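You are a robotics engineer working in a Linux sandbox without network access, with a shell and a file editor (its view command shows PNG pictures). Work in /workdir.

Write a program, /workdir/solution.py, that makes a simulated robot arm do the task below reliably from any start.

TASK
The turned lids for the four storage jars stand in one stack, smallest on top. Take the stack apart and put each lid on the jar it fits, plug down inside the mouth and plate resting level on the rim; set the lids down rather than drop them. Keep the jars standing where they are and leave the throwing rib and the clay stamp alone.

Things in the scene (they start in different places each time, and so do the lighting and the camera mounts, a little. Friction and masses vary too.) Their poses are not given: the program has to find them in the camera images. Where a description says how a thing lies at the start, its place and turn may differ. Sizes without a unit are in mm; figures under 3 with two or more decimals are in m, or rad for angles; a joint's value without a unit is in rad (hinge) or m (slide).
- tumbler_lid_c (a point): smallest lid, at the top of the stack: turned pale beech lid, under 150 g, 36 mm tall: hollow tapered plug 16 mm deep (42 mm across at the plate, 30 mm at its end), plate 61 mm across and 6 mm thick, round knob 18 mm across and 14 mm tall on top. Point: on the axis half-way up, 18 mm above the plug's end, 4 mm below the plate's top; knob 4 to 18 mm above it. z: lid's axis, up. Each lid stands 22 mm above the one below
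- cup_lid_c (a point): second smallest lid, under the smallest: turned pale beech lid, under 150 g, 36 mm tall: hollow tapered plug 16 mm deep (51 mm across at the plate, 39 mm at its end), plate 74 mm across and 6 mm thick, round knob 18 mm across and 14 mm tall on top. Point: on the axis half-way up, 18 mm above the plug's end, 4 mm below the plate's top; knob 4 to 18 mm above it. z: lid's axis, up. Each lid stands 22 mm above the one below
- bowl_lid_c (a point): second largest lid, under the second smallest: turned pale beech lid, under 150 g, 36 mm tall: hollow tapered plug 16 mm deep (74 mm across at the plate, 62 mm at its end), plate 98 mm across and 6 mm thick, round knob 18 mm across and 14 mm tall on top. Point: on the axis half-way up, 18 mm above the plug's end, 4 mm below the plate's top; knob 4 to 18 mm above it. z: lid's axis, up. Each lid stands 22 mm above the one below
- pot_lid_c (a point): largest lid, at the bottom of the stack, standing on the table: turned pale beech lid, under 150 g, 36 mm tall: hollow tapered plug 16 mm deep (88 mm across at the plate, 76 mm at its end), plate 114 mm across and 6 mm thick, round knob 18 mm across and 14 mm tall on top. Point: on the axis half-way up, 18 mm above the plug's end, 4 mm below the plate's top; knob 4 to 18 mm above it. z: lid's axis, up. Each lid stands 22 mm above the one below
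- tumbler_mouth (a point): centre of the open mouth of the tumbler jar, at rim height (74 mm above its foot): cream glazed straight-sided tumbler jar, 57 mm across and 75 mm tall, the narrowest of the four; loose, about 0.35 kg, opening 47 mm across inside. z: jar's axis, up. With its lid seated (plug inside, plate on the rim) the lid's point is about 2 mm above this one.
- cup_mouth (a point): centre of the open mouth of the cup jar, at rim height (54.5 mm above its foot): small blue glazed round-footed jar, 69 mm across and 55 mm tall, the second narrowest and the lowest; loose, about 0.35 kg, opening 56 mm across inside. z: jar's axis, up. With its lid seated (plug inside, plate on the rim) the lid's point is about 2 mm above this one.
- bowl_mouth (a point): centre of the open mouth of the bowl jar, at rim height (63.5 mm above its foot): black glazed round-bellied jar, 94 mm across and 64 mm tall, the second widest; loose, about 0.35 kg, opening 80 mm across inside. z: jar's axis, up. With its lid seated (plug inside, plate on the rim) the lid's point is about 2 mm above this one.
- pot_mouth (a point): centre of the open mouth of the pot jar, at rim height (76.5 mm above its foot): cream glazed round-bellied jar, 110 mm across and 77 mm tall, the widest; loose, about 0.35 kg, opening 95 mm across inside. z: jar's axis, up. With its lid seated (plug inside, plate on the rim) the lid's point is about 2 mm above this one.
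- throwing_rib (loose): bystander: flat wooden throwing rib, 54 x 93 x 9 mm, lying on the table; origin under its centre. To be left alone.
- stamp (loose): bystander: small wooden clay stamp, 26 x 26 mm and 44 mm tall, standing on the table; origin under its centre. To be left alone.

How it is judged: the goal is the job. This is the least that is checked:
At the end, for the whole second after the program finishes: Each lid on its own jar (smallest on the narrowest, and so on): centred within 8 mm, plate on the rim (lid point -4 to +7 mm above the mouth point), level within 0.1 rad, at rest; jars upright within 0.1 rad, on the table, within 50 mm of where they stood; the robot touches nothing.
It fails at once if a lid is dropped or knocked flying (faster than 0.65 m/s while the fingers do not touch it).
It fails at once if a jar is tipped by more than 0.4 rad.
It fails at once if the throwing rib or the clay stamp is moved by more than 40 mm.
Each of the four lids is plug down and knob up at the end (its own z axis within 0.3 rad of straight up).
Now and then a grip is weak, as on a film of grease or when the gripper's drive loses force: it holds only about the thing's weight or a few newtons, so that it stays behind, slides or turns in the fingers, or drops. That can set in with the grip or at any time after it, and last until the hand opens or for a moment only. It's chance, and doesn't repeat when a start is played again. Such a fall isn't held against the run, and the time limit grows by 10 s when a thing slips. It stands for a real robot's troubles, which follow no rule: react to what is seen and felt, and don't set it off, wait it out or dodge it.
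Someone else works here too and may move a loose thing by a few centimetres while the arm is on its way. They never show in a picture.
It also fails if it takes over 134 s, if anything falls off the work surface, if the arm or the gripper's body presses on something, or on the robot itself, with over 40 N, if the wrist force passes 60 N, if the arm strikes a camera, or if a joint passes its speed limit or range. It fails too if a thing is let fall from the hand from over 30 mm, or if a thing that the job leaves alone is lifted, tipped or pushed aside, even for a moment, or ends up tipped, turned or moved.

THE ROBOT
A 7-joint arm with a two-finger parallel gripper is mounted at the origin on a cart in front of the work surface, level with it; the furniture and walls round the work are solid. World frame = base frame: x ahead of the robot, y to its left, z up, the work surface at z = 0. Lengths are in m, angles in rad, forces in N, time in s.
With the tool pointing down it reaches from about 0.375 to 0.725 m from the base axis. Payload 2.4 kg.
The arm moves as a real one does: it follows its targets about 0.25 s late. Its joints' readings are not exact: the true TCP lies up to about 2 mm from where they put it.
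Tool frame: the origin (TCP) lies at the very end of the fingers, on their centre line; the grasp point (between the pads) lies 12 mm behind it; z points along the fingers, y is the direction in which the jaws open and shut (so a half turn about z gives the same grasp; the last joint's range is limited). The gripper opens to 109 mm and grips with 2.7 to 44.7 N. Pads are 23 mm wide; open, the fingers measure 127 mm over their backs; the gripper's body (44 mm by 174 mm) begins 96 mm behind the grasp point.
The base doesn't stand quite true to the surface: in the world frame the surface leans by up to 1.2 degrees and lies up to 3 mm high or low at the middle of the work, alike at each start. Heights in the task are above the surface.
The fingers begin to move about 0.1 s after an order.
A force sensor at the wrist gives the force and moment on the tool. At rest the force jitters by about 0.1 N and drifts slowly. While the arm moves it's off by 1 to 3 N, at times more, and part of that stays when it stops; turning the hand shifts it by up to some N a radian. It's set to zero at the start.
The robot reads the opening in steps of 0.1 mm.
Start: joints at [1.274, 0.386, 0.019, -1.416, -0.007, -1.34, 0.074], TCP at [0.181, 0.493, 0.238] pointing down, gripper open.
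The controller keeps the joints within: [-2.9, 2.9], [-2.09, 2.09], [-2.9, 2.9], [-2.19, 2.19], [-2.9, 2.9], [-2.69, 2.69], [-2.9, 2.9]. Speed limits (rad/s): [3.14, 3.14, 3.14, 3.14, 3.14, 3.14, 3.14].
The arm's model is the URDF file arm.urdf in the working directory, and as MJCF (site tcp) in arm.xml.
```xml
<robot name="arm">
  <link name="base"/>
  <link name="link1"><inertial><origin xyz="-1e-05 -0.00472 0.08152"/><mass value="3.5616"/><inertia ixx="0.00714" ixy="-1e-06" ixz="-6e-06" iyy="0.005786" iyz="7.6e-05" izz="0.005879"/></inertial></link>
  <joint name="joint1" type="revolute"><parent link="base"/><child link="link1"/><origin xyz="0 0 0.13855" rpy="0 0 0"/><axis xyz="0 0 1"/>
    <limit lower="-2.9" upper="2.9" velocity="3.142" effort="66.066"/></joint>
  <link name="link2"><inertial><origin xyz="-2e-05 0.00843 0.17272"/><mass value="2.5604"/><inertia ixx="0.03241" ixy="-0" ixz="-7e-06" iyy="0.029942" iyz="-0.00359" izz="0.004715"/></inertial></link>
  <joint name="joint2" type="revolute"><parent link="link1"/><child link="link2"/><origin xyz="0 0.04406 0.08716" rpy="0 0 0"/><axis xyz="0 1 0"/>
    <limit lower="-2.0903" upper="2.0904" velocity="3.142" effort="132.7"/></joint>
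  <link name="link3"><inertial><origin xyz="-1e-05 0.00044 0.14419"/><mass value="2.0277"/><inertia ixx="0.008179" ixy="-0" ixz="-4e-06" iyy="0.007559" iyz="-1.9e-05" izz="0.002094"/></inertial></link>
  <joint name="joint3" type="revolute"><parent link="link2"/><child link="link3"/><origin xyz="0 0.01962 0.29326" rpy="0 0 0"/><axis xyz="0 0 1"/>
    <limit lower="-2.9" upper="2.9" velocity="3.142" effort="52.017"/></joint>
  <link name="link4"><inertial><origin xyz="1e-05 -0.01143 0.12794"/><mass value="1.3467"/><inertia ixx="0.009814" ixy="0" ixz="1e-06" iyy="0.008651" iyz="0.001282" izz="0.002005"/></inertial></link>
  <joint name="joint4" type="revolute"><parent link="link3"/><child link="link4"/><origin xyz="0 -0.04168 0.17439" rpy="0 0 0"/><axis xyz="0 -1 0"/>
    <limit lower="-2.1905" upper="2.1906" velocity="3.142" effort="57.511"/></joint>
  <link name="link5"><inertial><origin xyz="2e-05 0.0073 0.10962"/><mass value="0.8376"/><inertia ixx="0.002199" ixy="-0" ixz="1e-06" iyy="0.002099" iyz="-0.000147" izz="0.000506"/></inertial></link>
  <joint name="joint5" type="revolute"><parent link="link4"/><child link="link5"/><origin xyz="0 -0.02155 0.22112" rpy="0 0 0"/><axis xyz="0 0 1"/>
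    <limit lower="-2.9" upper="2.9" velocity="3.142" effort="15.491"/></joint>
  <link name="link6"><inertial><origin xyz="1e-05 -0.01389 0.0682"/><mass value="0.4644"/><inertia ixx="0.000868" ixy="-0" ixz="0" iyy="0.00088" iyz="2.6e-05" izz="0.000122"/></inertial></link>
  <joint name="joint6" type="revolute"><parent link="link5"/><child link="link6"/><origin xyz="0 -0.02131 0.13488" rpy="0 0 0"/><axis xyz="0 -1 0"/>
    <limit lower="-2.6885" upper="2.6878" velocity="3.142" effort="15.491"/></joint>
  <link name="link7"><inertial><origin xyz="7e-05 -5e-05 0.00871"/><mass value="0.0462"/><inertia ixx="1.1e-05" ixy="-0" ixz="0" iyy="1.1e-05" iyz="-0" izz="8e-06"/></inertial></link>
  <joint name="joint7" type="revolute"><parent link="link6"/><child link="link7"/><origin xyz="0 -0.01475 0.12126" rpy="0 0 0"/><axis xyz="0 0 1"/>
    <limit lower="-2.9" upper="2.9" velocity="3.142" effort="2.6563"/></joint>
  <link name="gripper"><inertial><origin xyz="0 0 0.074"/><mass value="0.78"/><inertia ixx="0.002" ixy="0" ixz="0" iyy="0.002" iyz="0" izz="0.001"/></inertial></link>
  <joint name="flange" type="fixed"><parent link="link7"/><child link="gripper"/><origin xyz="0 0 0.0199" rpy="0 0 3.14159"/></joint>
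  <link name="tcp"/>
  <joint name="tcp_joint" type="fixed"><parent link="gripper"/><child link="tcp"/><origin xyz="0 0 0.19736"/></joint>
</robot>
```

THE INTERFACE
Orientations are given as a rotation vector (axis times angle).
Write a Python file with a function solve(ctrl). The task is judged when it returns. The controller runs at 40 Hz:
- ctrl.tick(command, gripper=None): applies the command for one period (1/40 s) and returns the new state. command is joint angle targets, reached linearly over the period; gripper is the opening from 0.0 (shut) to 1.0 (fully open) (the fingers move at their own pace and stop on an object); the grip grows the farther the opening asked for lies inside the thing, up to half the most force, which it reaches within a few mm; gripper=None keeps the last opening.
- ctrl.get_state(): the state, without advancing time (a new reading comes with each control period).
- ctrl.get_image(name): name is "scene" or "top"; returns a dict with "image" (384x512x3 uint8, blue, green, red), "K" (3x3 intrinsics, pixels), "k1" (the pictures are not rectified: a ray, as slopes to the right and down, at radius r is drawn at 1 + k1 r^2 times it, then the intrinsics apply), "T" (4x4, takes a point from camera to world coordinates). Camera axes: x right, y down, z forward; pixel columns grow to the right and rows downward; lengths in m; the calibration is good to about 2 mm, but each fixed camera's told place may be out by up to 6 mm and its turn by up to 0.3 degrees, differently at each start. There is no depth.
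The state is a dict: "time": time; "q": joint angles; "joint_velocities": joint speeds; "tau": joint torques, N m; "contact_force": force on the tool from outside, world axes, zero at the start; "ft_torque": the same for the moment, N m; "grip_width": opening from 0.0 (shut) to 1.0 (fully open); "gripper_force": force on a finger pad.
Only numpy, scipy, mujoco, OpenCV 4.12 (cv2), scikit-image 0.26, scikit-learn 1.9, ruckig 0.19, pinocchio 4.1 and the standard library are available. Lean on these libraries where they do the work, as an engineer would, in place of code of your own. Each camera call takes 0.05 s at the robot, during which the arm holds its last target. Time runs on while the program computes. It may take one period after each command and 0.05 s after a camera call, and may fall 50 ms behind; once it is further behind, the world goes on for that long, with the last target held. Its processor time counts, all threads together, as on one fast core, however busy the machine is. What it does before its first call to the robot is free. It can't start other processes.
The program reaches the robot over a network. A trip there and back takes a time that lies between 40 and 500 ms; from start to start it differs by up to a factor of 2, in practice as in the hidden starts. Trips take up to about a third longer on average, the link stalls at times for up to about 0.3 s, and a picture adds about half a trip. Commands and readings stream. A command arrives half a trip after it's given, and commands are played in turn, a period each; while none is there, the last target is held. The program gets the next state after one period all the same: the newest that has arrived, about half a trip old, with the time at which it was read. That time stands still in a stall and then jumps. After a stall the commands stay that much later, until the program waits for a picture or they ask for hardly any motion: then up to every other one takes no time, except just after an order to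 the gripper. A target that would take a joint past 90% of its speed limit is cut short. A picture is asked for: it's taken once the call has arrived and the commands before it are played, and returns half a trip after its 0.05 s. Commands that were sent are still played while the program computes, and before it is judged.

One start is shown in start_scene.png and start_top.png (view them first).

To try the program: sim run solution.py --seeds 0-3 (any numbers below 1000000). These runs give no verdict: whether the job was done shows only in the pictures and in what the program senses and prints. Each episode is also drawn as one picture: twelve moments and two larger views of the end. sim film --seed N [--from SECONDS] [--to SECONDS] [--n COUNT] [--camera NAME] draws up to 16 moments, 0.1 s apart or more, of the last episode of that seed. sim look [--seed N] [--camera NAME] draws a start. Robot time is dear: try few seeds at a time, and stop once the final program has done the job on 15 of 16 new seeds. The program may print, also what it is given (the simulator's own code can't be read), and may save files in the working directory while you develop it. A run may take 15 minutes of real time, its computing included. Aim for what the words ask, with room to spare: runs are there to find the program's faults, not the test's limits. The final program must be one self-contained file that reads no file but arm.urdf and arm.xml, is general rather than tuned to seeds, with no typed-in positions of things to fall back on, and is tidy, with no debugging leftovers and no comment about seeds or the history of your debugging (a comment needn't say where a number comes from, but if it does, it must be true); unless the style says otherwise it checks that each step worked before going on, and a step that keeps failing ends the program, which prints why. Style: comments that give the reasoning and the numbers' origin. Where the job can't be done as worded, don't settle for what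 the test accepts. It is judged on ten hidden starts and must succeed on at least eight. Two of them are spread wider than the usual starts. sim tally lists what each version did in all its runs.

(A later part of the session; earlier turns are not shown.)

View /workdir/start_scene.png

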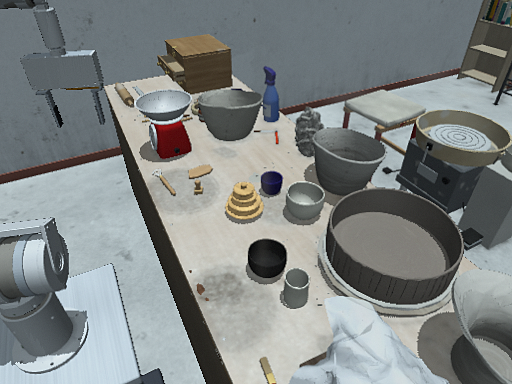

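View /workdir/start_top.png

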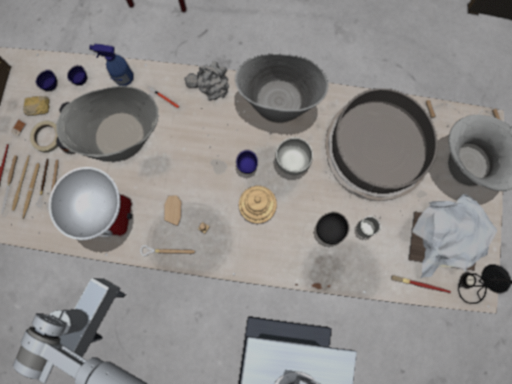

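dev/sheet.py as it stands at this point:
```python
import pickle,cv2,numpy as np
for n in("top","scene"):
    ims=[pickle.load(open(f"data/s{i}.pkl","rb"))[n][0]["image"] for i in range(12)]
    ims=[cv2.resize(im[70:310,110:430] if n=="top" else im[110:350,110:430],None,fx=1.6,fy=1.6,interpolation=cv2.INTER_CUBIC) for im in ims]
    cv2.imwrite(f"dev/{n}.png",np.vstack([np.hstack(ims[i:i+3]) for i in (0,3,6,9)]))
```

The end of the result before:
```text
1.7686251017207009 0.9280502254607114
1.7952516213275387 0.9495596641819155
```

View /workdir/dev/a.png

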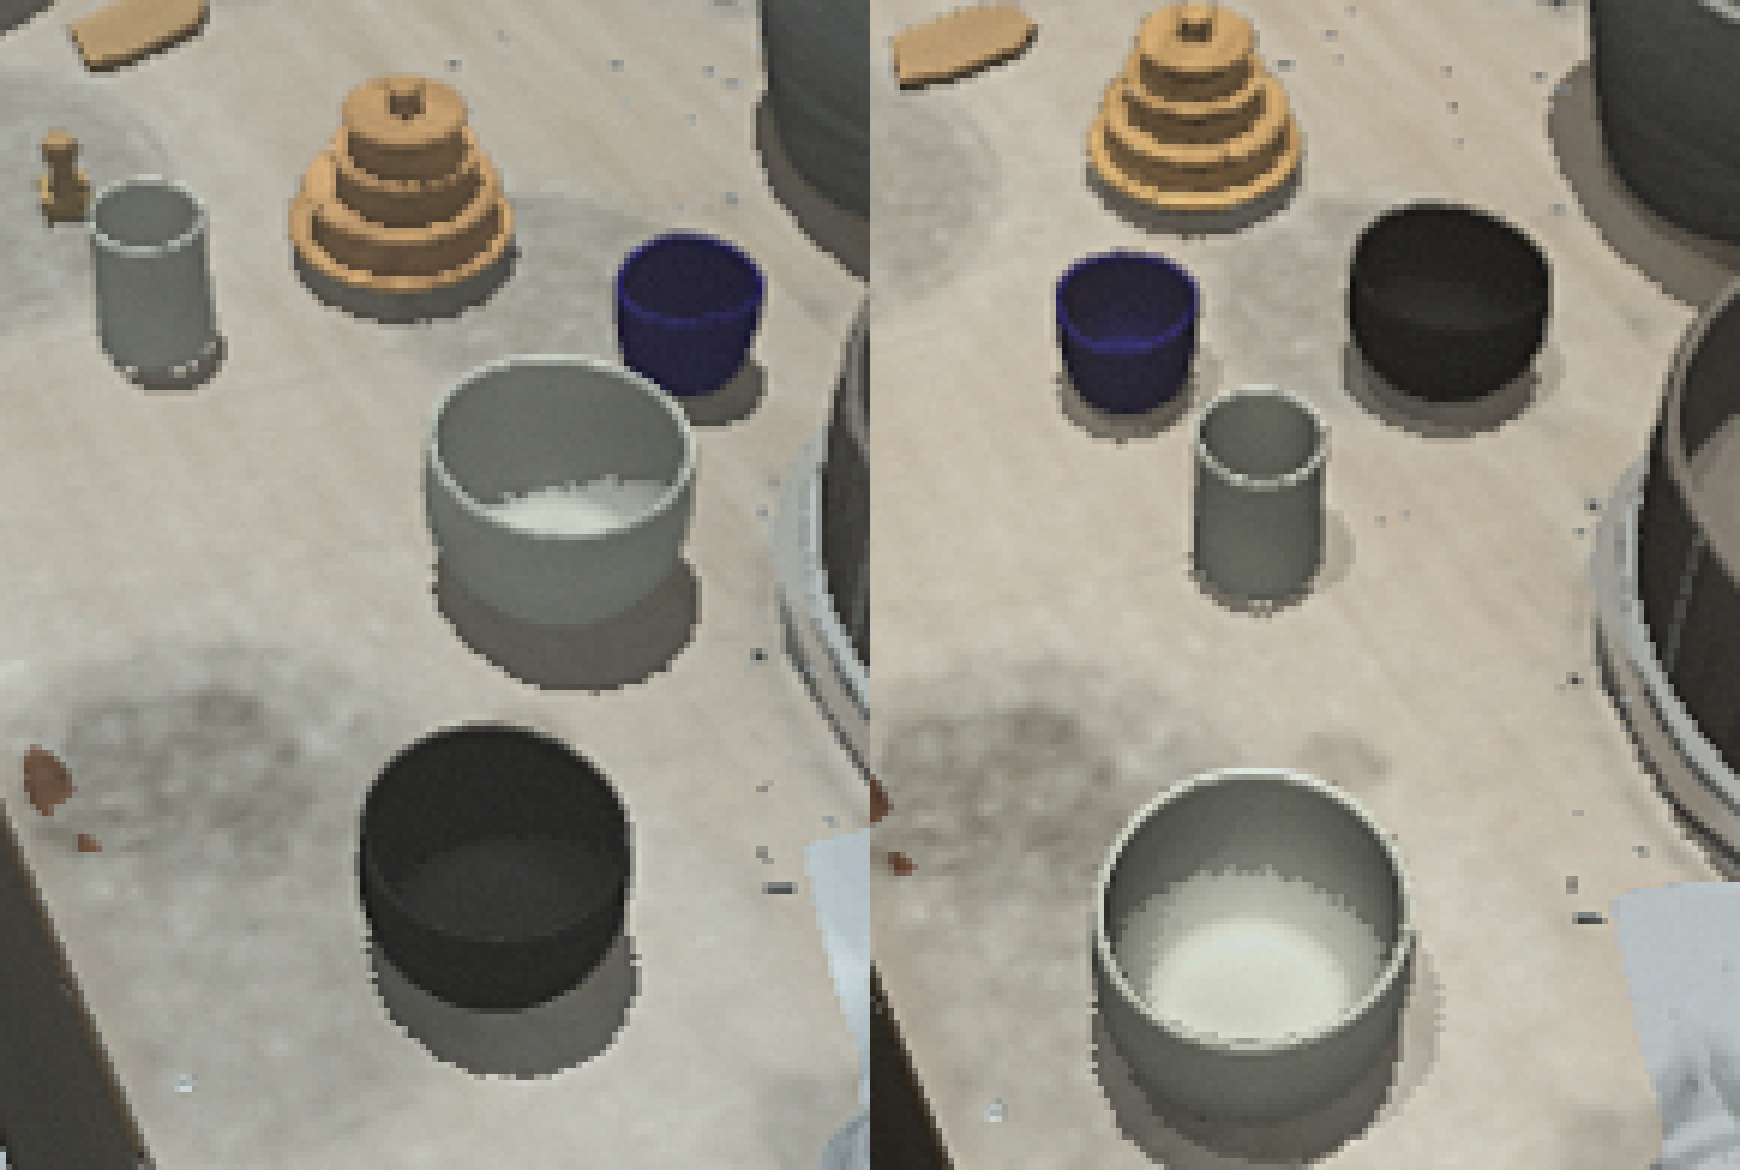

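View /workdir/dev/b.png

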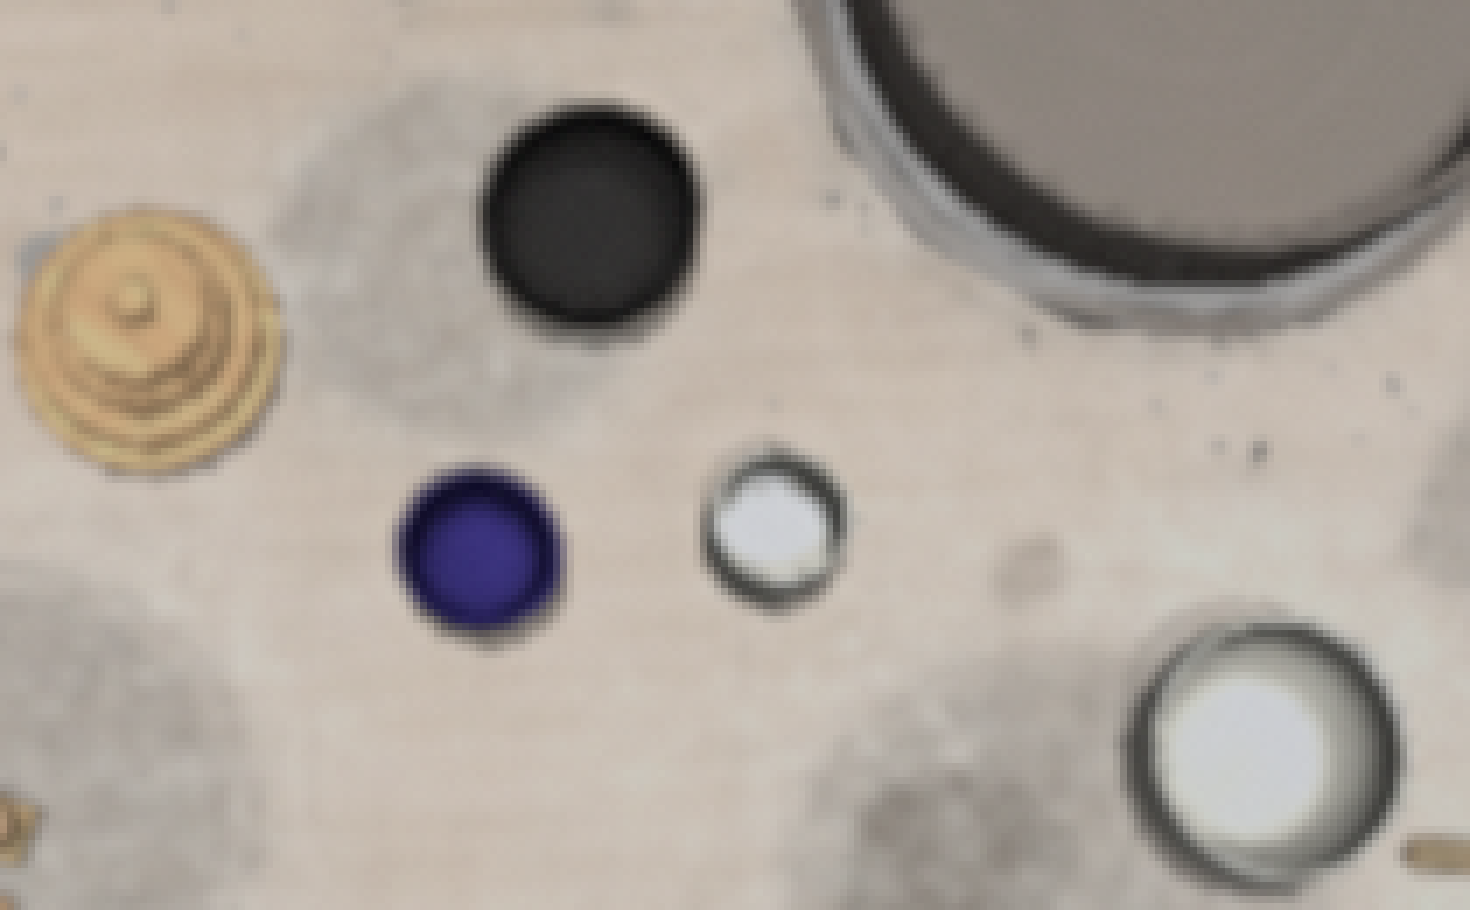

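```bash
cd /workdir; cat > dev/vis.py <<'E'
from dataclasses import dataclass, field, replace
import cv2
import numpy as np
from scipy.spatial.transform import Rotation
cv2.setNumThreads(1)
UP = np.array([0.0, 0.0, 1.0])
MM = 1e-3

@dataclass(frozen=True, eq=False)
class Shape:
    profile: np.ndarray
    colour: tuple
    @property
    def radius(self): return self.profile[:,0].max()

def jar_shape(outer, mouth_r, rim, colour, floor=7):
    wall = outer[-1][0]-mouth_r
    inner=[(r-wall,max(z,floor)) for r,z in outer[-2::-1]]
    pts=list(outer)+[(outer[-1][0]-1,rim+.5),(mouth_r+1,rim+.5),(mouth_r,outer[-1][1])]+inner+[(0,floor)]
    return Shape((np.array(pts,float)-(0,rim))*MM,colour)

WOOD=(0.62,0.90,1.08); CREAM=(1.08,1.08,1.0)
def lid_shape(end,neck,plate):
    e,n,p=end/2,neck/2,plate/2
    pts=[(0,16),(e-3,16),(e-3,0),(e,0),(n,16),(p,16),(p,22),(9,22),(9,36),(0,36)]
    return Shape((np.array(pts,float)-(0,18))*MM,WOOD)
LIDS={"tumbler":lid_shape(30,42,61),"cup":lid_shape(39,51,74),"bowl":lid_shape(62,74,98),"pot":lid_shape(76,88,114)}
RIM={"tumbler":74,"cup":54.5,"bowl":63.5,"pot":76.5}
MOUTH={"tumbler":23.5,"cup":28,"bowl":40,"pot":47.5}
OUT={"tumbler":[(26,0),(28.5,6),(28.5,40),(28.5,73)],"cup":[(18,0),(29,14),(33,32),(33.5,53.5)],
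     "bowl":[(25,0),(41,17),(47,40),(45.5,62.5)],"pot":[(32,0),(48,20),(55,48),(53.5,75.5)]}
COL={"tumbler":CREAM,"pot":CREAM,"cup":(.75,.26,.28),"bowl":(.27,.25,.24)}
JARS={n:jar_shape(OUT[n],MOUTH[n],RIM[n],COL[n]) for n in RIM}

@dataclass
class Body:
    shape: Shape
    pos: np.ndarray
    axis: np.ndarray = field(default_factory=UP.copy)
    def frame(self):
        x=np.cross([0.,1,0],self.axis); x/=np.linalg.norm(x)
        return np.column_stack([x,np.cross(self.axis,x),self.axis])
    def cloud(self):
        a=np.linspace(0,2*np.pi,16,endpoint=False); r,z=self.shape.profile.T
        p=np.stack([np.outer(r,np.cos(a)),np.outer(r,np.sin(a)),np.outer(z,np.ones(16))],-1).reshape(-1,3)
        return p@self.frame().T+self.pos
    def moved(self,d): return replace(self,pos=self.pos+d)

BLUR={"top":0.9,"scene":0.45}
def edges(rel):
    lum=rel.mean(2)
    ch=np.dstack([np.log(lum+0.05),1.6*(rel[...,2]-rel[...,0])/(lum+0.15)])
    ch=cv2.GaussianBlur(ch,(0,0),0.6)
    g=np.dstack([cv2.Sobel(ch,cv2.CV_32F,1,0,scale=1/8),cv2.Sobel(ch,cv2.CV_32F,0,1,scale=1/8)])
    return g/np.sqrt((g*g).sum(2,keepdims=True)+0.12**2)

class View:
    def __init__(s,name,shot):
        s.name=name; s.K=shot["K"]; s.k1=shot["k1"]; s.R=shot["T"][:3,:3]; s.c=shot["T"][:3,3]
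        s.image=shot["image"]
        g=np.array([(x,y,0) for x in np.linspace(.4,.65,12) for y in np.linspace(-.25,.25,20)])
        uv=np.rint(s.project(g)).astype(int)
        table=np.median(s.image[uv[:,1].clip(0,383),uv[:,0].clip(0,511)],0)
        s.rel=(s.image/table).astype(np.float32)
        s.edges=edges(s.rel)
    def project(s,p):
        q=(p-s.c)@s.R; xy=q[...,:2]/q[...,2:]
        return xy*(1+s.k1*(xy*xy).sum(-1,keepdims=True))*np.diag(s.K)[:2]+s.K[:2,2]
    def rays(s,uv):
        d=(uv-s.K[:2,2])/np.diag(s.K)[:2]; xy=d
        for _ in range(5): xy=d/(1+s.k1*(xy*xy).sum(-1,keepdims=True))
        return np.concatenate([xy,np.ones_like(xy[...,:1])],-1)@s.R.T
    def at_height(s,uv,z):
        d=s.rays(uv); return s.c+d*(z-s.c[2])/d[2]
    def box(s,bodies,m=4):
        uv=s.project(np.vstack([b.cloud() for b in bodies]))
        return np.floor(uv.min(0)).astype(int)-m,np.ceil(uv.max(0)).astype(int)+m+1
    def render(s,bodies,backdrop=(),box=None):
        lo,hi=box or s.box(bodies); w,h=hi-lo
        u,v=np.meshgrid(lo[0]-.25+.5*np.arange(2*w),lo[1]-.25+.5*np.arange(2*h))
        d=s.rays(np.stack([u.ravel(),v.ravel()],-1))
        depth=np.full(len(d),np.inf); col=np.ones((len(d),3),np.float32); own=np.zeros(len(d),np.float32)
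        for i,b in enumerate([*bodies,*backdrop]):
            F=b.frame(); t,n=cast((s.c-b.pos)@F,d@F,b.shape.profile)
            k=t<depth; depth[k]=t[k]; own[k]=i<len(bodies)
            col[k]=np.outer(0.55+0.45*np.clip(n[k]@F[2],-.3,1),b.shape.colour)
        col=cv2.resize(col.reshape(2*h,2*w,3),(w,h),interpolation=cv2.INTER_AREA)
        own=cv2.resize(own.reshape(2*h,2*w),(w,h),interpolation=cv2.INTER_AREA)
        return lo,cv2.GaussianBlur(col,(0,0),BLUR[s.name]),own
    def scores(s,bodies,reach,backdrop=()):
        lo,col,own=s.render(bodies,backdrop)
        t=edges(col)*cv2.dilate((own>.2).astype(np.float32),np.ones((5,5)))[...,None]
        h,w=own.shape
        P=200
        E=cv2.copyMakeBorder(s.edges,P,P,P,P,cv2.BORDER_CONSTANT,value=0) if not hasattr(s,"E") else s.E
        s.E=E
        win=E[P+lo[1]-reach:P+lo[1]+h+reach,P+lo[0]-reach:P+lo[0]+w+reach]
        return cv2.matchTemplate(win,t,cv2.TM_CCORR)/(t*t).sum()
    def match(s,bodies,reach,backdrop=()):
        m=s.scores(bodies,reach,backdrop)
        j,i=np.unravel_index(m[1:-1,1:-1].argmax(),(2*reach-1,)*2); j+=1;i+=1
        def sub(a,b,c): return np.clip(.5*(a-c)/min(a-2*b+c,-1e-6),-1,1)
        return s.project(bodies[0].pos)+(i-reach+sub(*m[j,i-1:i+2]),j-reach+sub(*m[j-1:j+2,i])),float(m[j,i])
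    def track(s,bodies,reach,n=3,backdrop=()):
        for k in range(n):
            uv,sc=s.match(bodies,reach if k==0 else 2,backdrop)
            d=s.at_height(uv,bodies[0].pos[2])-bodies[0].pos
            bodies=[b.moved(d) for b in bodies]
        return bodies,uv,sc

def cast(o,d,profile):
    """nearest hit of rays with surface of revolution"""
    o=o-0; 
    # start the rays near the body so that float32 is exact enough
    t0=-(d@o)/(d*d).sum(1); p=(o+d*t0[:,None]).astype(np.float32); d=d.astype(np.float32)
    px,py,pz=np.ascontiguousarray(p.T); dx,dy,dz=np.ascontiguousarray(d.T)
    A=dx*dx+dy*dy; B=px*dx+py*dy; C=px*px+py*py
    best=np.full(len(d),np.inf,np.float32); seg=np.zeros(len(d),int)
    prof=profile.astype(np.float32)
    with np.errstate(all="ignore"):
        for i,((r0,z0),(r1,z1)) in enumerate(zip(prof[:-1],prof[1:])):
            if abs(z1-z0)<1e-5:
                t=(z0-pz)/dz; rr=C+t*(2*B+t*A); ok=(rr-r0*r0)*(rr-r1*r1)<=0
            else:
                k=(r1-r0)/(z1-z0); m=r0+k*(pz-z0); n=k*dz
                a=A-n*n; b=B-m*n
                t=(-b-np.sign(z1-z0)*np.sqrt(b*b-a*(C-m*m)))/a
                z=pz+t*dz; ok=(z-z0)*(z-z1)<=0
            ok&=t<best; best[ok]=t[ok]; seg[ok]=i
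        step=np.diff(prof,axis=0); step/=np.linalg.norm(step,axis=1,keepdims=True)
        x,y=px+best*dx,py+best*dy; k=step[seg,1]/np.hypot(x,y)
        return t0+best,np.column_stack([x*k,y*k,-step[seg,0]])

def stack(xy,names=("tumbler","cup","bowl","pot")):
    n=len(names)
    return [Body(LIDS[m],np.array([*xy,.018+.022*(n-1-i)])) for i,m in enumerate(names)]
E
cat > dev/t1.py <<'E'
import sys,pickle,time; sys.path.insert(0,"dev")
from vis import *
res={}
for i in range(12):
    d=pickle.load(open(f"data/s{i}.pkl","rb")); V={n:View(n,d[n][0]) for n in d}
    t0=time.process_time(); print("seed",i)
    for name in ["stack","cup","bowl","pot","tumbler"]:
        mk=(lambda xy:stack(xy)) if name=="stack" else (lambda xy:[Body(JARS[name],np.array([*xy,RIM[name]*MM]))])
        c=[]
        for x in (.40,.52,.64):
            for y in np.arange(-.36,.37,.12):
                b=mk((x,y)); uv,sc=V["top"].match(b,24); c.append((sc,V["top"].at_height(uv,b[0].pos[2])))
        c.sort(key=lambda t:-t[0]); u=[]
        for sc,p in c:
            if all(np.linalg.norm(p-q)>.02 for q in u): u.append(p)
        r=[]
        for p in u[:4]:
            bt,uv,st=V["top"].track(mk(p[:2]),3,2); bs,uv,ss=V["scene"].track(bt,9,2)
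            r.append((st+ss,st,ss,bt[0].pos,bs[0].pos))
        r.sort(key=lambda t:-t[0]); res[i,name]=r[0]
        print("  %-8s top %.2f scene %.2f"%(name,*r[0][1:3]),(r[0][3]*1e3).round(1),((r[0][4]-r[0][3])*1e3).round(1)[:2],"next %.2f %.2f"%r[1][1:3])
    print(time.process_time()-t0)
pickle.dump(res,open("dev/res.pkl","wb"))
E
OMP_NUM_THREADS=1 python3 dev/t1.py
```

```text
seed 0
  stack    top 0.85 scene 0.70 [597.1 217.5  84. ] [-4.9 -2.9] next 0.17 0.08
  cup      top 0.96 scene 0.71 [674.5  77.1  54.5] [-0.8  4.4] next 0.45 0.27
  bowl     top 0.94 scene 0.64 [ 446.6 -155.2   63.5] [-3.6  0.6] next 0.37 0.24
  pot      top 0.84 scene 0.43 [554.5 -10.8  76.5] [-3.   3.6] next 0.45 0.36
  tumbler  top 0.95 scene 0.75 [462.1 204.4  74. ] [-4.8  7.1] next 0.90 0.49
4.124046820999999
seed 1
  stack    top 0.84 scene 0.85 [512.5 344.6  84. ] [  2.5 -18.2] next 0.15 0.10
  cup      top 0.97 scene 0.77 [578.3 111.7  54.5] [  6.1 -12.6] next 0.43 0.27
  bowl     top 0.99 scene 0.71 [636.9 214.2  63.5] [ 8.4 -8.1] next 0.40 0.34
  pot      top 1.00 scene 0.51 [412.9  46.4  76.5] [  6.8 -14.4] next 0.68 0.44
  tumbler  top 0.93 scene 0.76 [528.9 -42.1  74. ] [ 5.9 -9.6] next 1.03 0.48
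2.6901148259999994
seed 2
  stack    top 0.80 scene 0.68 [ 435.1 -183.2   84. ] [-8.4 -0.6] next 0.19 0.11
  cup      top 0.92 scene 0.83 [542.2 307.3  54.5] [-10.1  -1. ] next 0.35 0.20
  bowl     top 0.92 scene 0.70 [661.2 136.9  63.5] [-8.9  4.4] next 0.44 0.24
  pot      top 0.84 scene 0.62 [658.8 287.5  76.5] [-8.4  3.6] next 0.47 0.33
  tumbler  top 0.97 scene 0.62 [543.6 307.2  74. ] [-16.9 -15.4] next 0.71 0.68
2.320243981999999
seed 3
  stack    top 0.84 scene 0.88 [471.6 -51.6  84. ] [-3.8 -1. ] next 0.24 0.10
  cup      top 0.96 scene 0.84 [ 474.8 -184.8   54.5] [-1.8  3.5] next 0.41 0.29
  bowl     top 0.97 scene 0.80 [571.5 326.1  63.5] [-3.2 -1.5] next 0.27 0.22
  pot      top 0.95 scene 0.54 [431.  241.4  76.5] [-5.1 -5.9] next 0.50 0.51
  tumbler  top 0.98 scene 0.93 [583.  183.8  74. ] [-4. -0.] next 1.01 0.62
2.688172274000001
seed 4
  stack    top 0.82 scene 0.88 [601.3 289.5  84. ] [-2.2 -6.3] next 0.15 0.10
  cup      top 1.00 scene 0.78 [503.4 153.4  54.5] [ 0.1 -3.4] next 0.54 0.31
  bowl     top 1.03 scene 0.74 [642.1 102.3  63.5] [4.  1.2] next 0.33 0.31
  pot      top 1.18 scene 0.59 [ 408.7 -164.    76.5] [ 3.9 -4. ] next 0.52 0.44
  tumbler  top 1.14 scene 0.95 [510.9  30.5  74. ] [ 1.2 -1.4] next 1.27 0.74
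2.5792263190000018
seed 5
  stack    top 0.77 scene 0.92 [600.5 234.3  84. ] [-3.5 -6.8] next 0.16 0.09
  cup      top 1.00 scene 0.87 [513.  -58.3  54.5] [ 2.2 -4.1] next 0.57 0.34
  bowl     top 1.04 scene 0.79 [ 499.6 -176.9   63.5] [ 3.6 -3.5] next 0.35 0.26
  pot      top 1.19 scene 0.90 [468.8 166.   76.5] [-1.7 -5.2] next 0.57 0.35
  tumbler  top 1.14 scene 1.09 [546.2 357.3  74. ] [-1.8 -5.6] next 1.11 0.52
2.763803789999997
seed 6
  stack    top 0.82 scene 0.86 [ 437.6 -171.    84. ] [-0.1  2.4] next 0.14 0.15
  cup      top 0.83 scene 0.76 [422.6  23.4  54.5] [0.2 3. ] next 0.55 0.39
  bowl     top 0.87 scene 0.76 [466.  329.7  63.5] [0.9 1.8] next 0.28 0.32
  pot      top 1.02 scene 0.68 [612.3 145.3  76.5] [2.4 5.1] next 0.57 0.45
  tumbler  top 1.06 scene 0.94 [623.5 318.8  74. ] [1.  4.7] next 1.01 0.55
2.6284547540000034
seed 7
  stack    top 0.86 scene 0.87 [427.3 168.   84. ] [ -8.  -10.5] next 0.22 0.13
  cup      top 1.00 scene 0.80 [580.4  85.1  54.5] [-6.  -3.9] next 0.57 0.27
  bowl     top 1.02 scene 0.72 [520.1 266.   63.5] [-4.1 -4.4] next 0.35 0.27
  pot      top 1.13 scene 0.65 [657.6 233.8  76.5] [-3.3 -3. ] next 0.72 0.42
  tumbler  top 1.17 scene 1.00 [ 489.1 -112.    74. ] [-6.8 -1.7] next 1.07 0.69
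2.583669081
seed 8
  stack    top 0.75 scene 0.91 [451.3  -1.5  84. ] [ 2.6 -5.4] next 0.22 0.08
  cup      top 0.98 scene 0.73 [ 504.3 -186.8   54.5] [5.8 0.9] next 0.58 0.34
  bowl     top 1.03 scene 0.71 [460.6 218.   63.5] [ 3.3 -4.1] next 0.31 0.16
  pot      top 1.11 scene 0.62 [611.5 190.1  76.5] [ 4.1 -0. ] next 0.80 0.41
  tumbler  top 1.14 scene 0.77 [543.9 290.7  74. ] [ 2.  -2.8] next 1.05 0.56
2.4706635940000012
seed 9
  stack    top 0.90 scene 0.81 [541.4 368.8  84. ] [-10.2  -1.6] next 0.26 0.80
  cup      top 1.00 scene 0.82 [439.9 115.5  54.5] [-9.5 -1.4] next 0.52 0.24
  bowl     top 1.02 scene 0.79 [512.6  22.3  63.5] [-7.9  1.5] next 0.38 0.30
  pot      top 1.11 scene 0.75 [433.5 256.7  76.5] [-9.7 -1.3] next 0.79 0.41
  tumbler  top 1.09 scene 0.84 [ 452.2 -180.8   74. ] [-7.9  1.5] next 1.35 0.54
2.6774336299999995
seed 10
  stack    top 0.82 scene 0.88 [547.   82.4  84. ] [ 0.6 -2.4] next 0.26 0.09
  cup      top 0.85 scene 0.76 [518.8 339.4  54.5] [2.2 0.2] next 0.47 0.29
  bowl     top 0.97 scene 0.61 [ 520.2 -176.9   63.5] [3.3 0.6] next 0.29 0.31
  pot      top 0.86 scene 0.44 [628.4 264.7  76.5] [4.2 2.3] next 0.57 0.27
  tumbler  top 0.85 scene 0.69 [703.9 150.7  74. ] [5.3 4.2] next 0.92 0.52
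2.441731461
seed 11
  stack    top 0.79 scene 0.59 [ 482.  -171.6   84. ] [ 1.2 -3.2] next 0.73 0.59
  cup      top 0.90 scene 0.79 [596.1  59.4  54.5] [-0.1 -4.2] next 0.32 0.29
  bowl     top 0.91 scene 0.60 [503.4 195.5  63.5] [ 1.5 -3.5] next 0.32 0.60
  pot      top 0.90 scene 0.51 [552.  321.2  76.5] [ 0.1 -7.4] next 0.62 0.27
  tumbler  top 0.82 scene 0.50 [597.8  58.3  74. ] [-4.8 -7.5] next 0.71 0.39
2.471208005000001
```

```bash
cd /workdir; cat > dev/t2.py <<'E'
import sys,pickle,time; sys.path.insert(0,"dev")
from vis import *
res=pickle.load(open("dev/res.pkl","rb"))
rows=[]
for name,seeds in [("stack",(2,3,9)),("cup",(3,8,6)),("bowl",(0,5,9)),("pot",(4,1,5)),("tumbler",(9,7,3))]:
    row=[]
    for i in seeds:
        d=pickle.load(open(f"data/s{i}.pkl","rb")); V=View("scene",d["scene"][0]); p=res[i,name][4]
        b=stack(p[:2]) if name=="stack" else [Body(JARS[name],p)]
        c=np.rint(V.project(p-(0,0,.03))).astype(int); h=40 if name in("stack","pot") else 34
        lo,col,own=V.render(b,box=(c-h,c+h))
        im=cv2.copyMakeBorder(V.rel,50,50,50,50,0)[c[1]-h+50:c[1]+h+50,c[0]-h+50:c[0]+h+50]
        a=cv2.resize(np.clip(im*190,0,255).astype(np.uint8),(330,330),interpolation=cv2.INTER_CUBIC)
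        o=cv2.resize(own,(330,330),interpolation=cv2.INTER_CUBIC)
        cs,_=cv2.findContours((o>.5).astype(np.uint8),0,1); cv2.drawContours(a,cs,-1,(0,0,255),1)
        row+=[a,cv2.resize(np.clip(col*190,0,255).astype(np.uint8),(330,330),interpolation=cv2.INTER_CUBIC)]
    rows.append(np.hstack(row))
cv2.imwrite("dev/a.png",np.vstack(rows))
E
python3 dev/t2.py
```

View /workdir/dev/a.png

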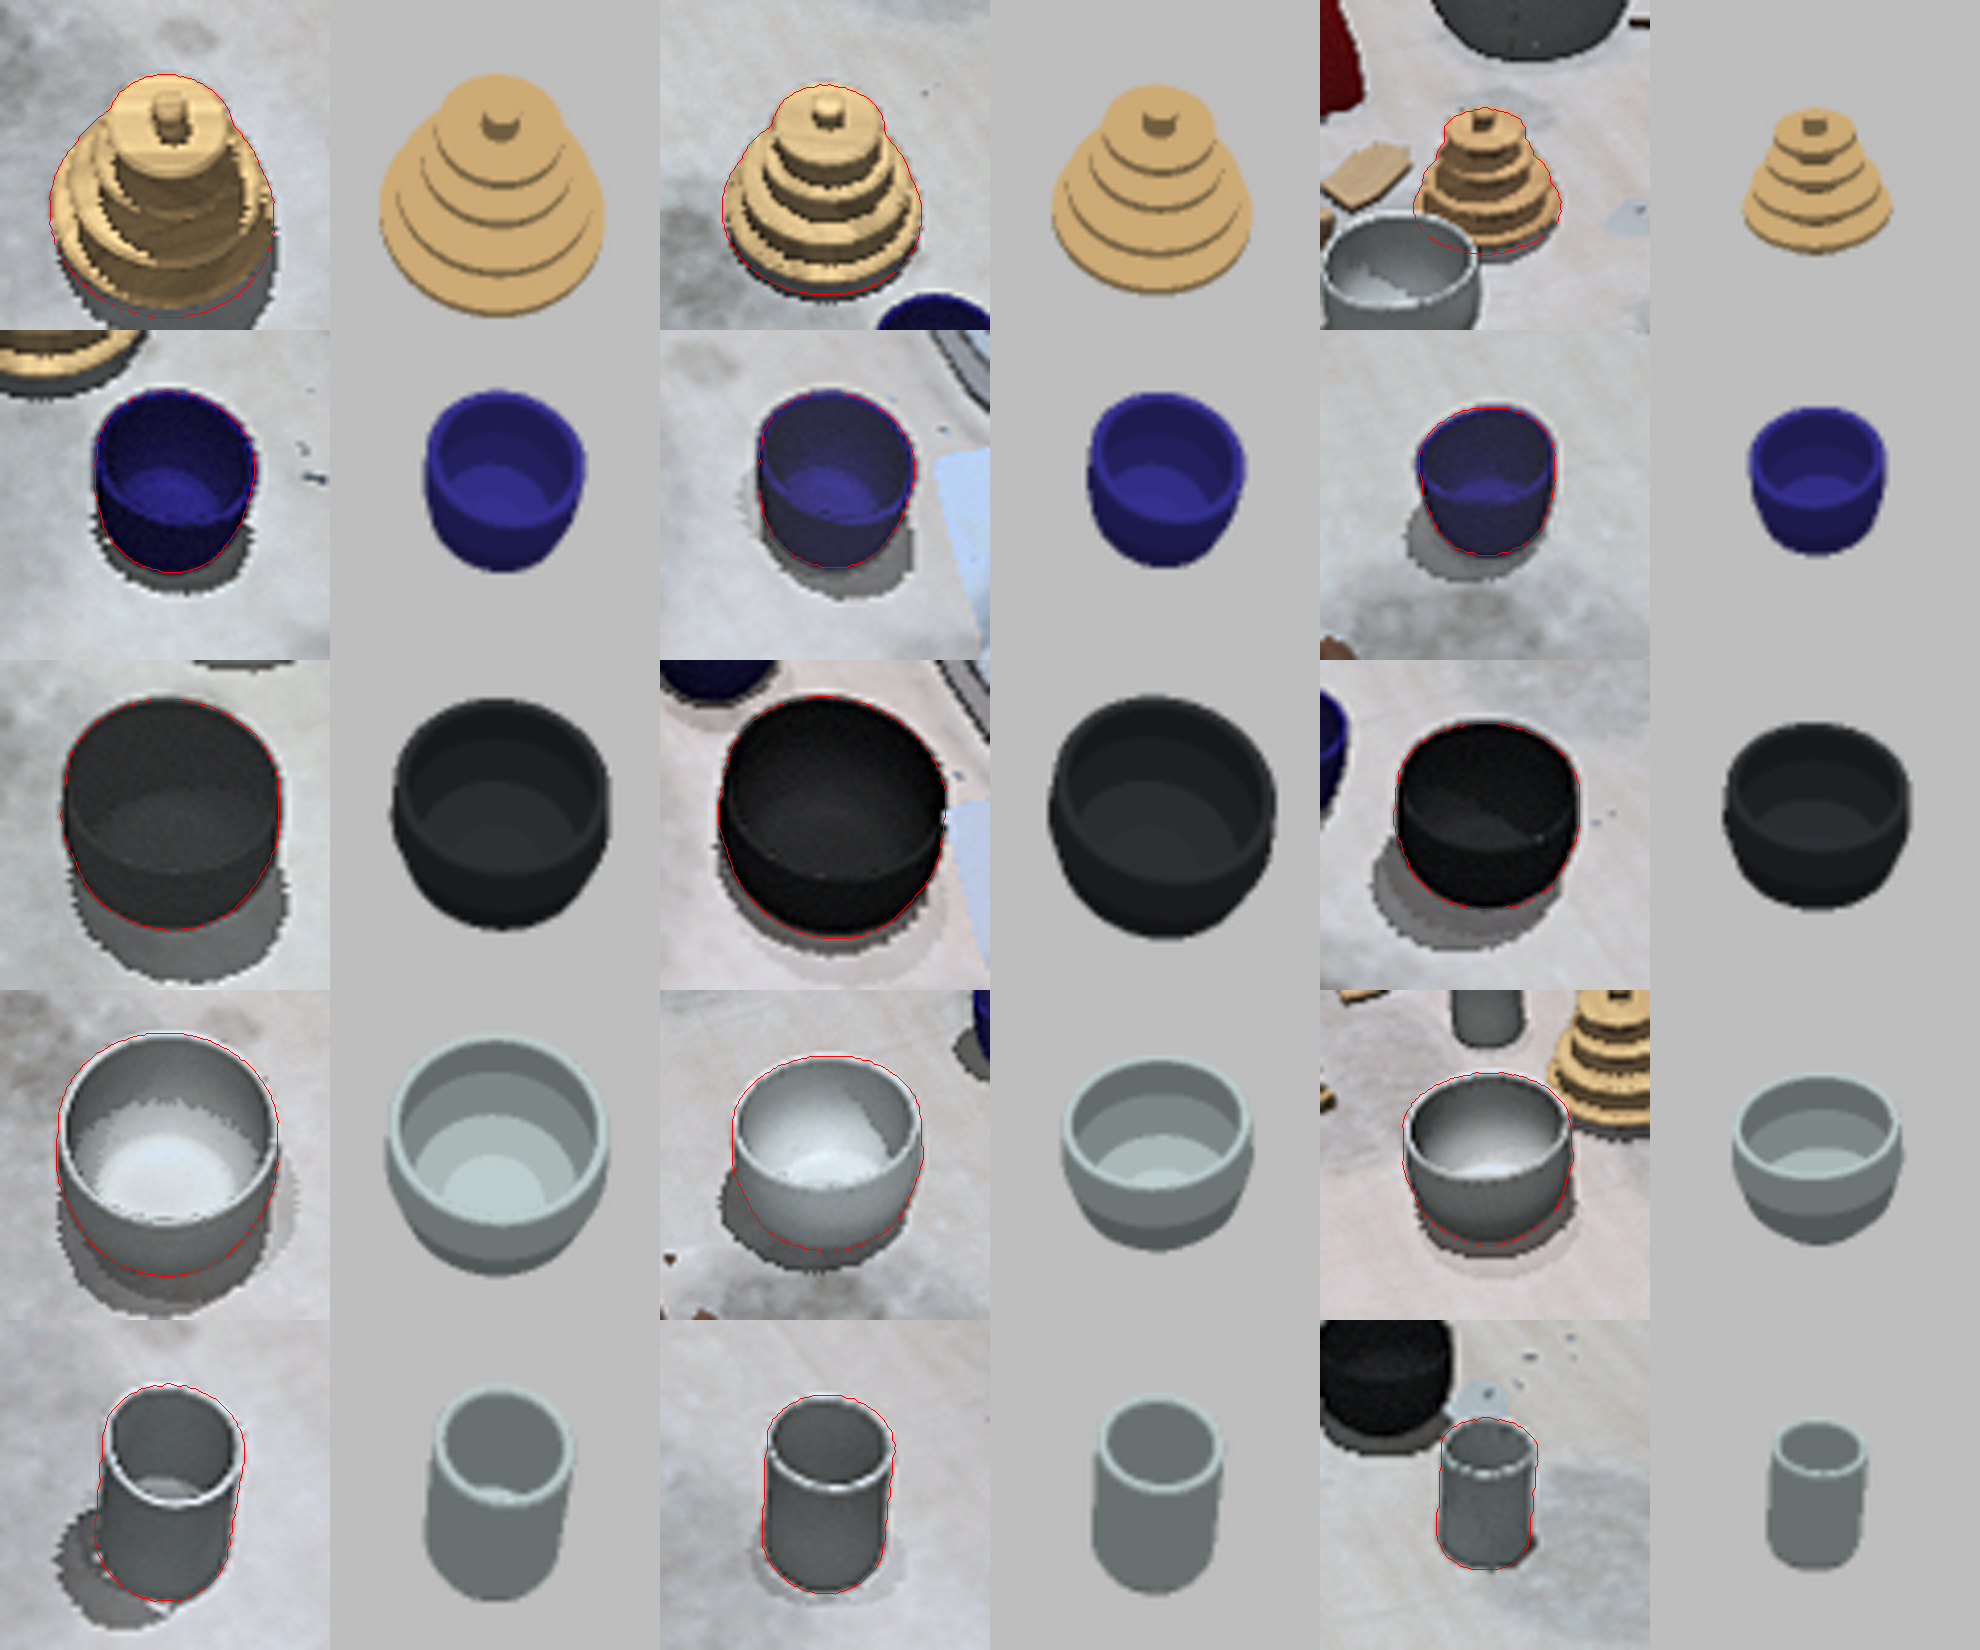

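```bash
cd /workdir; python3 - <<'E'
s=open("dev/vis.py").read()
a=s.index("        depth=np.full(len(d),np.inf); col"); b=s.index("        col=cv2.resize(col.reshape")
s=s[:a]+'''        depth=np.full(len(d),np.inf); col=np.ones((len(d),3),np.float32); own=np.zeros(len(d),np.float32)
        allb=[*bodies,*backdrop]
        for i,b in enumerate(allb):
            F=b.frame(); k,t,n=cast((s.c-b.pos)@F,d@F,b.shape.profile)
            near=t<depth[k]; k,t,n=k[near],t[near],n[near]
            depth[k]=t; own[k]=i<len(bodies)
            lit=np.clip(n@F[2]+PAR["wrap"]*(b.shape.colour==WOOD),0,1)**PAR["pow"]
            p=s.c+d[k]*t[:,None]
            for o in allb:
                if o.shape.colour==WOOD:
                    under=p[:,2]<o.pos[2]-.0025
                    lit=lit*(1-PAR["sh"]*under*np.clip(.5+(o.shape.radius-np.hypot(*(p-o.pos)[:,:2].T))/PAR["soft"],0,1))
            col[k]=np.outer(PAR["amb"]+(1-PAR["amb"])*lit,b.shape.colour)
'''+s[b:]
a=s.index("        step=np.diff(prof"); b=s.index("def stack")
s=s[:a]+'''    k=np.flatnonzero(np.isfinite(best)); t=best[k]; seg=seg[k]
    step=np.diff(profile,axis=0); length=np.linalg.norm(step,axis=1); tan=step/length[:,None]
    smooth=((tan[1:]*tan[:-1]).sum(1)>.5)[:,None]
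    start,end=tan.copy(),tan.copy()
    start[1:]=np.where(smooth,(tan[1:]+tan[:-1])/2,tan[1:]); end[:-1]=np.where(smooth,(tan[1:]+tan[:-1])/2,tan[:-1])
    q=p[k]+d[k]*t[:,None]; r=np.hypot(q[:,0],q[:,1])+1e-9
    f=(np.hypot(r-profile[seg,0],q[:,2]-profile[seg,1])/length[seg])[:,None]
    g=start[seg]*(1-f)+end[seg]*f; g/=np.linalg.norm(g,axis=1,keepdims=True)
    return k,t0[k]+t,np.column_stack([q[:,0]/r*g[:,1],q[:,1]/r*g[:,1],-g[:,0]])

'''+s[b:]
s=s.replace('BLUR={','PAR=dict(amb=.5,wrap=.2,sh=.8,soft=.004,pow=1.)\nBLUR={')
s=s.replace("        return cv2.matchTemplate(win,t,cv2.TM_CCORR)/(t*t).sum()",'''        m=cv2.dilate((own>.2).astype(np.float32),np.ones((5,5)))
        en=cv2.matchTemplate((win*win).sum(2),m,cv2.TM_CCORR)
        sc=cv2.matchTemplate(win,t,cv2.TM_CCORR)
        return sc/np.sqrt((t*t).sum()*(en+1))''')
open("dev/vis.py","w").write(s)
E
cat > dev/fit.py <<'E'
import sys,pickle,time; sys.path.insert(0,"dev")
import vis
from vis import *
from scipy.optimize import minimize
res=pickle.load(open("dev/res.pkl","rb")); name=sys.argv[1]
seeds=[i for i in range(11) if not (name=="tumbler" and i==2)]
V={(i,n):View(n,pickle.load(open(f"data/s{i}.pkl","rb"))[n][0]) for i in seeds for n in("top","scene")}
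pos={(i,n):res[i,name][3 if n=="top" else 4] for i,n in V}
def mk(x,p):
    if name=="stack":
        PAR.update(amb=x[0]/10,wrap=x[1]/10,sh=x[2]/10,soft=abs(x[3])*MM+1e-4); BLUR.update(top=abs(x[4])/5+.01,scene=abs(x[5])/5+.01)
        return stack(p[:2])
    H=RIM[name]+.5+.5*(name=="tumbler")
    ro,ri=x[3],x[4]; w=x[5]
    pts=[(x[0],0),(x[1],.25*H),(x[2],.6*H),(ro,H-x[7]),((ro+ri)/2+x[6]/2,H),((ro+ri)/2-x[6]/2,H),(ri,H-x[7]),(x[2]-w,.6*H),(x[1]-w,.25*H+1),(x[0]-w,x[8]),(0,x[8])]
    mk.pts=pts
    return [Body(Shape((np.array(pts)-(0,RIM[name]))*MM,tuple(np.array(COL[name])*x[9]/10)),p)]
def f(x):
    t=0
    for k,v in V.items():
        b=mk(x,pos[k]); uv,sc=v.match(b,2); t+=sc
        if sc>f.best.get(k,0): f.best[k]=sc; pos[k]=v.at_height(uv,pos[k][2])
    return -t/len(V)
f.best={}
x0={"stack":[5,2,8,4,4.5,2.2],"tumbler":[27,28,28,28,23.5,4.5,1.5,1.5,7,10],"cup":[19,29,33.5,33.5,28,5,1.5,1.5,7,10],"bowl":[26,41,46.5,45,40,5,1.5,1.5,7,10],"pot":[33,48,54,53,47.5,5,1.5,1.5,7,10]}[name]
print(name,f(x0),f(x0))
r=minimize(f,x0,method="COBYLA",options=dict(rhobeg=1,maxiter=350,tol=.03)); mk(r.x,pos[0,"top"])
print(name,r.fun,r.x.round(2),np.round(getattr(mk,"pts",0),1).tolist())
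E
export OMP_NUM_THREADS=1; for n in stack tumbler cup bowl pot; do python3 dev/fit.py $n & done; wait
```

```text
cup -0.8053030615503137 -0.8095506456765261
cup -0.8308042992245067 [19.98 30.   33.5  34.49 28.02  5.    1.5   1.5   8.01  9.98] [[20.0, 0.0], [30.0, 13.8], [33.5, 33.0], [34.5, 53.5], [32.0, 55.0], [30.5, 55.0], [28.0, 53.5], [28.5, 33.0], [25.0, 14.8], [15.0, 8.0], [0.0, 8.0]]
tumbler -0.7730161815881729 -0.7765986353158951
tumbler -0.8311021625995636 [28.01 29.32 27.22 28.11 26.09  4.32  2.93  3.41  8.55 10.84] [[28.0, 0.0], [29.3, 18.8], [27.2, 45.0], [28.1, 71.6], [28.6, 75.0], [25.6, 75.0], [26.1, 71.6], [22.9, 45.0], [25.0, 19.8], [23.7, 8.6], [0.0, 8.6]]
stack -0.7882129983468489 -0.8072756122459065
stack -0.8123876831748269 [4.19 1.04 7.61 4.26 3.94 2.49] 0
pot -0.6378387592055581 -0.6405969925902106
pot -0.7657015567476099 [32.03 51.48 55.7  53.41 49.62  6.22 -0.32  0.7   9.71 11.02] [[32.0, 0.0], [51.5, 19.2], [55.7, 46.2], [53.4, 76.3], [51.4, 77.0], [51.7, 77.0], [49.6, 76.3], [49.5, 46.2], [45.3, 20.2], [25.8, 9.7], [0.0, 9.7]]
bowl -0.8306413265791807 -0.8328621956435117
bowl -0.8806471174413507 [26.82 42.42 47.25 45.14 43.8   6.13  1.98  2.23  8.2  10.96] [[26.8, 0.0], [42.4, 16.0], [47.3, 38.4], [45.1, 61.8], [45.5, 64.0], [43.5, 64.0], [43.8, 61.8], [41.1, 38.4], [36.3, 17.0], [20.7, 8.2], [0.0, 8.2]]
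```

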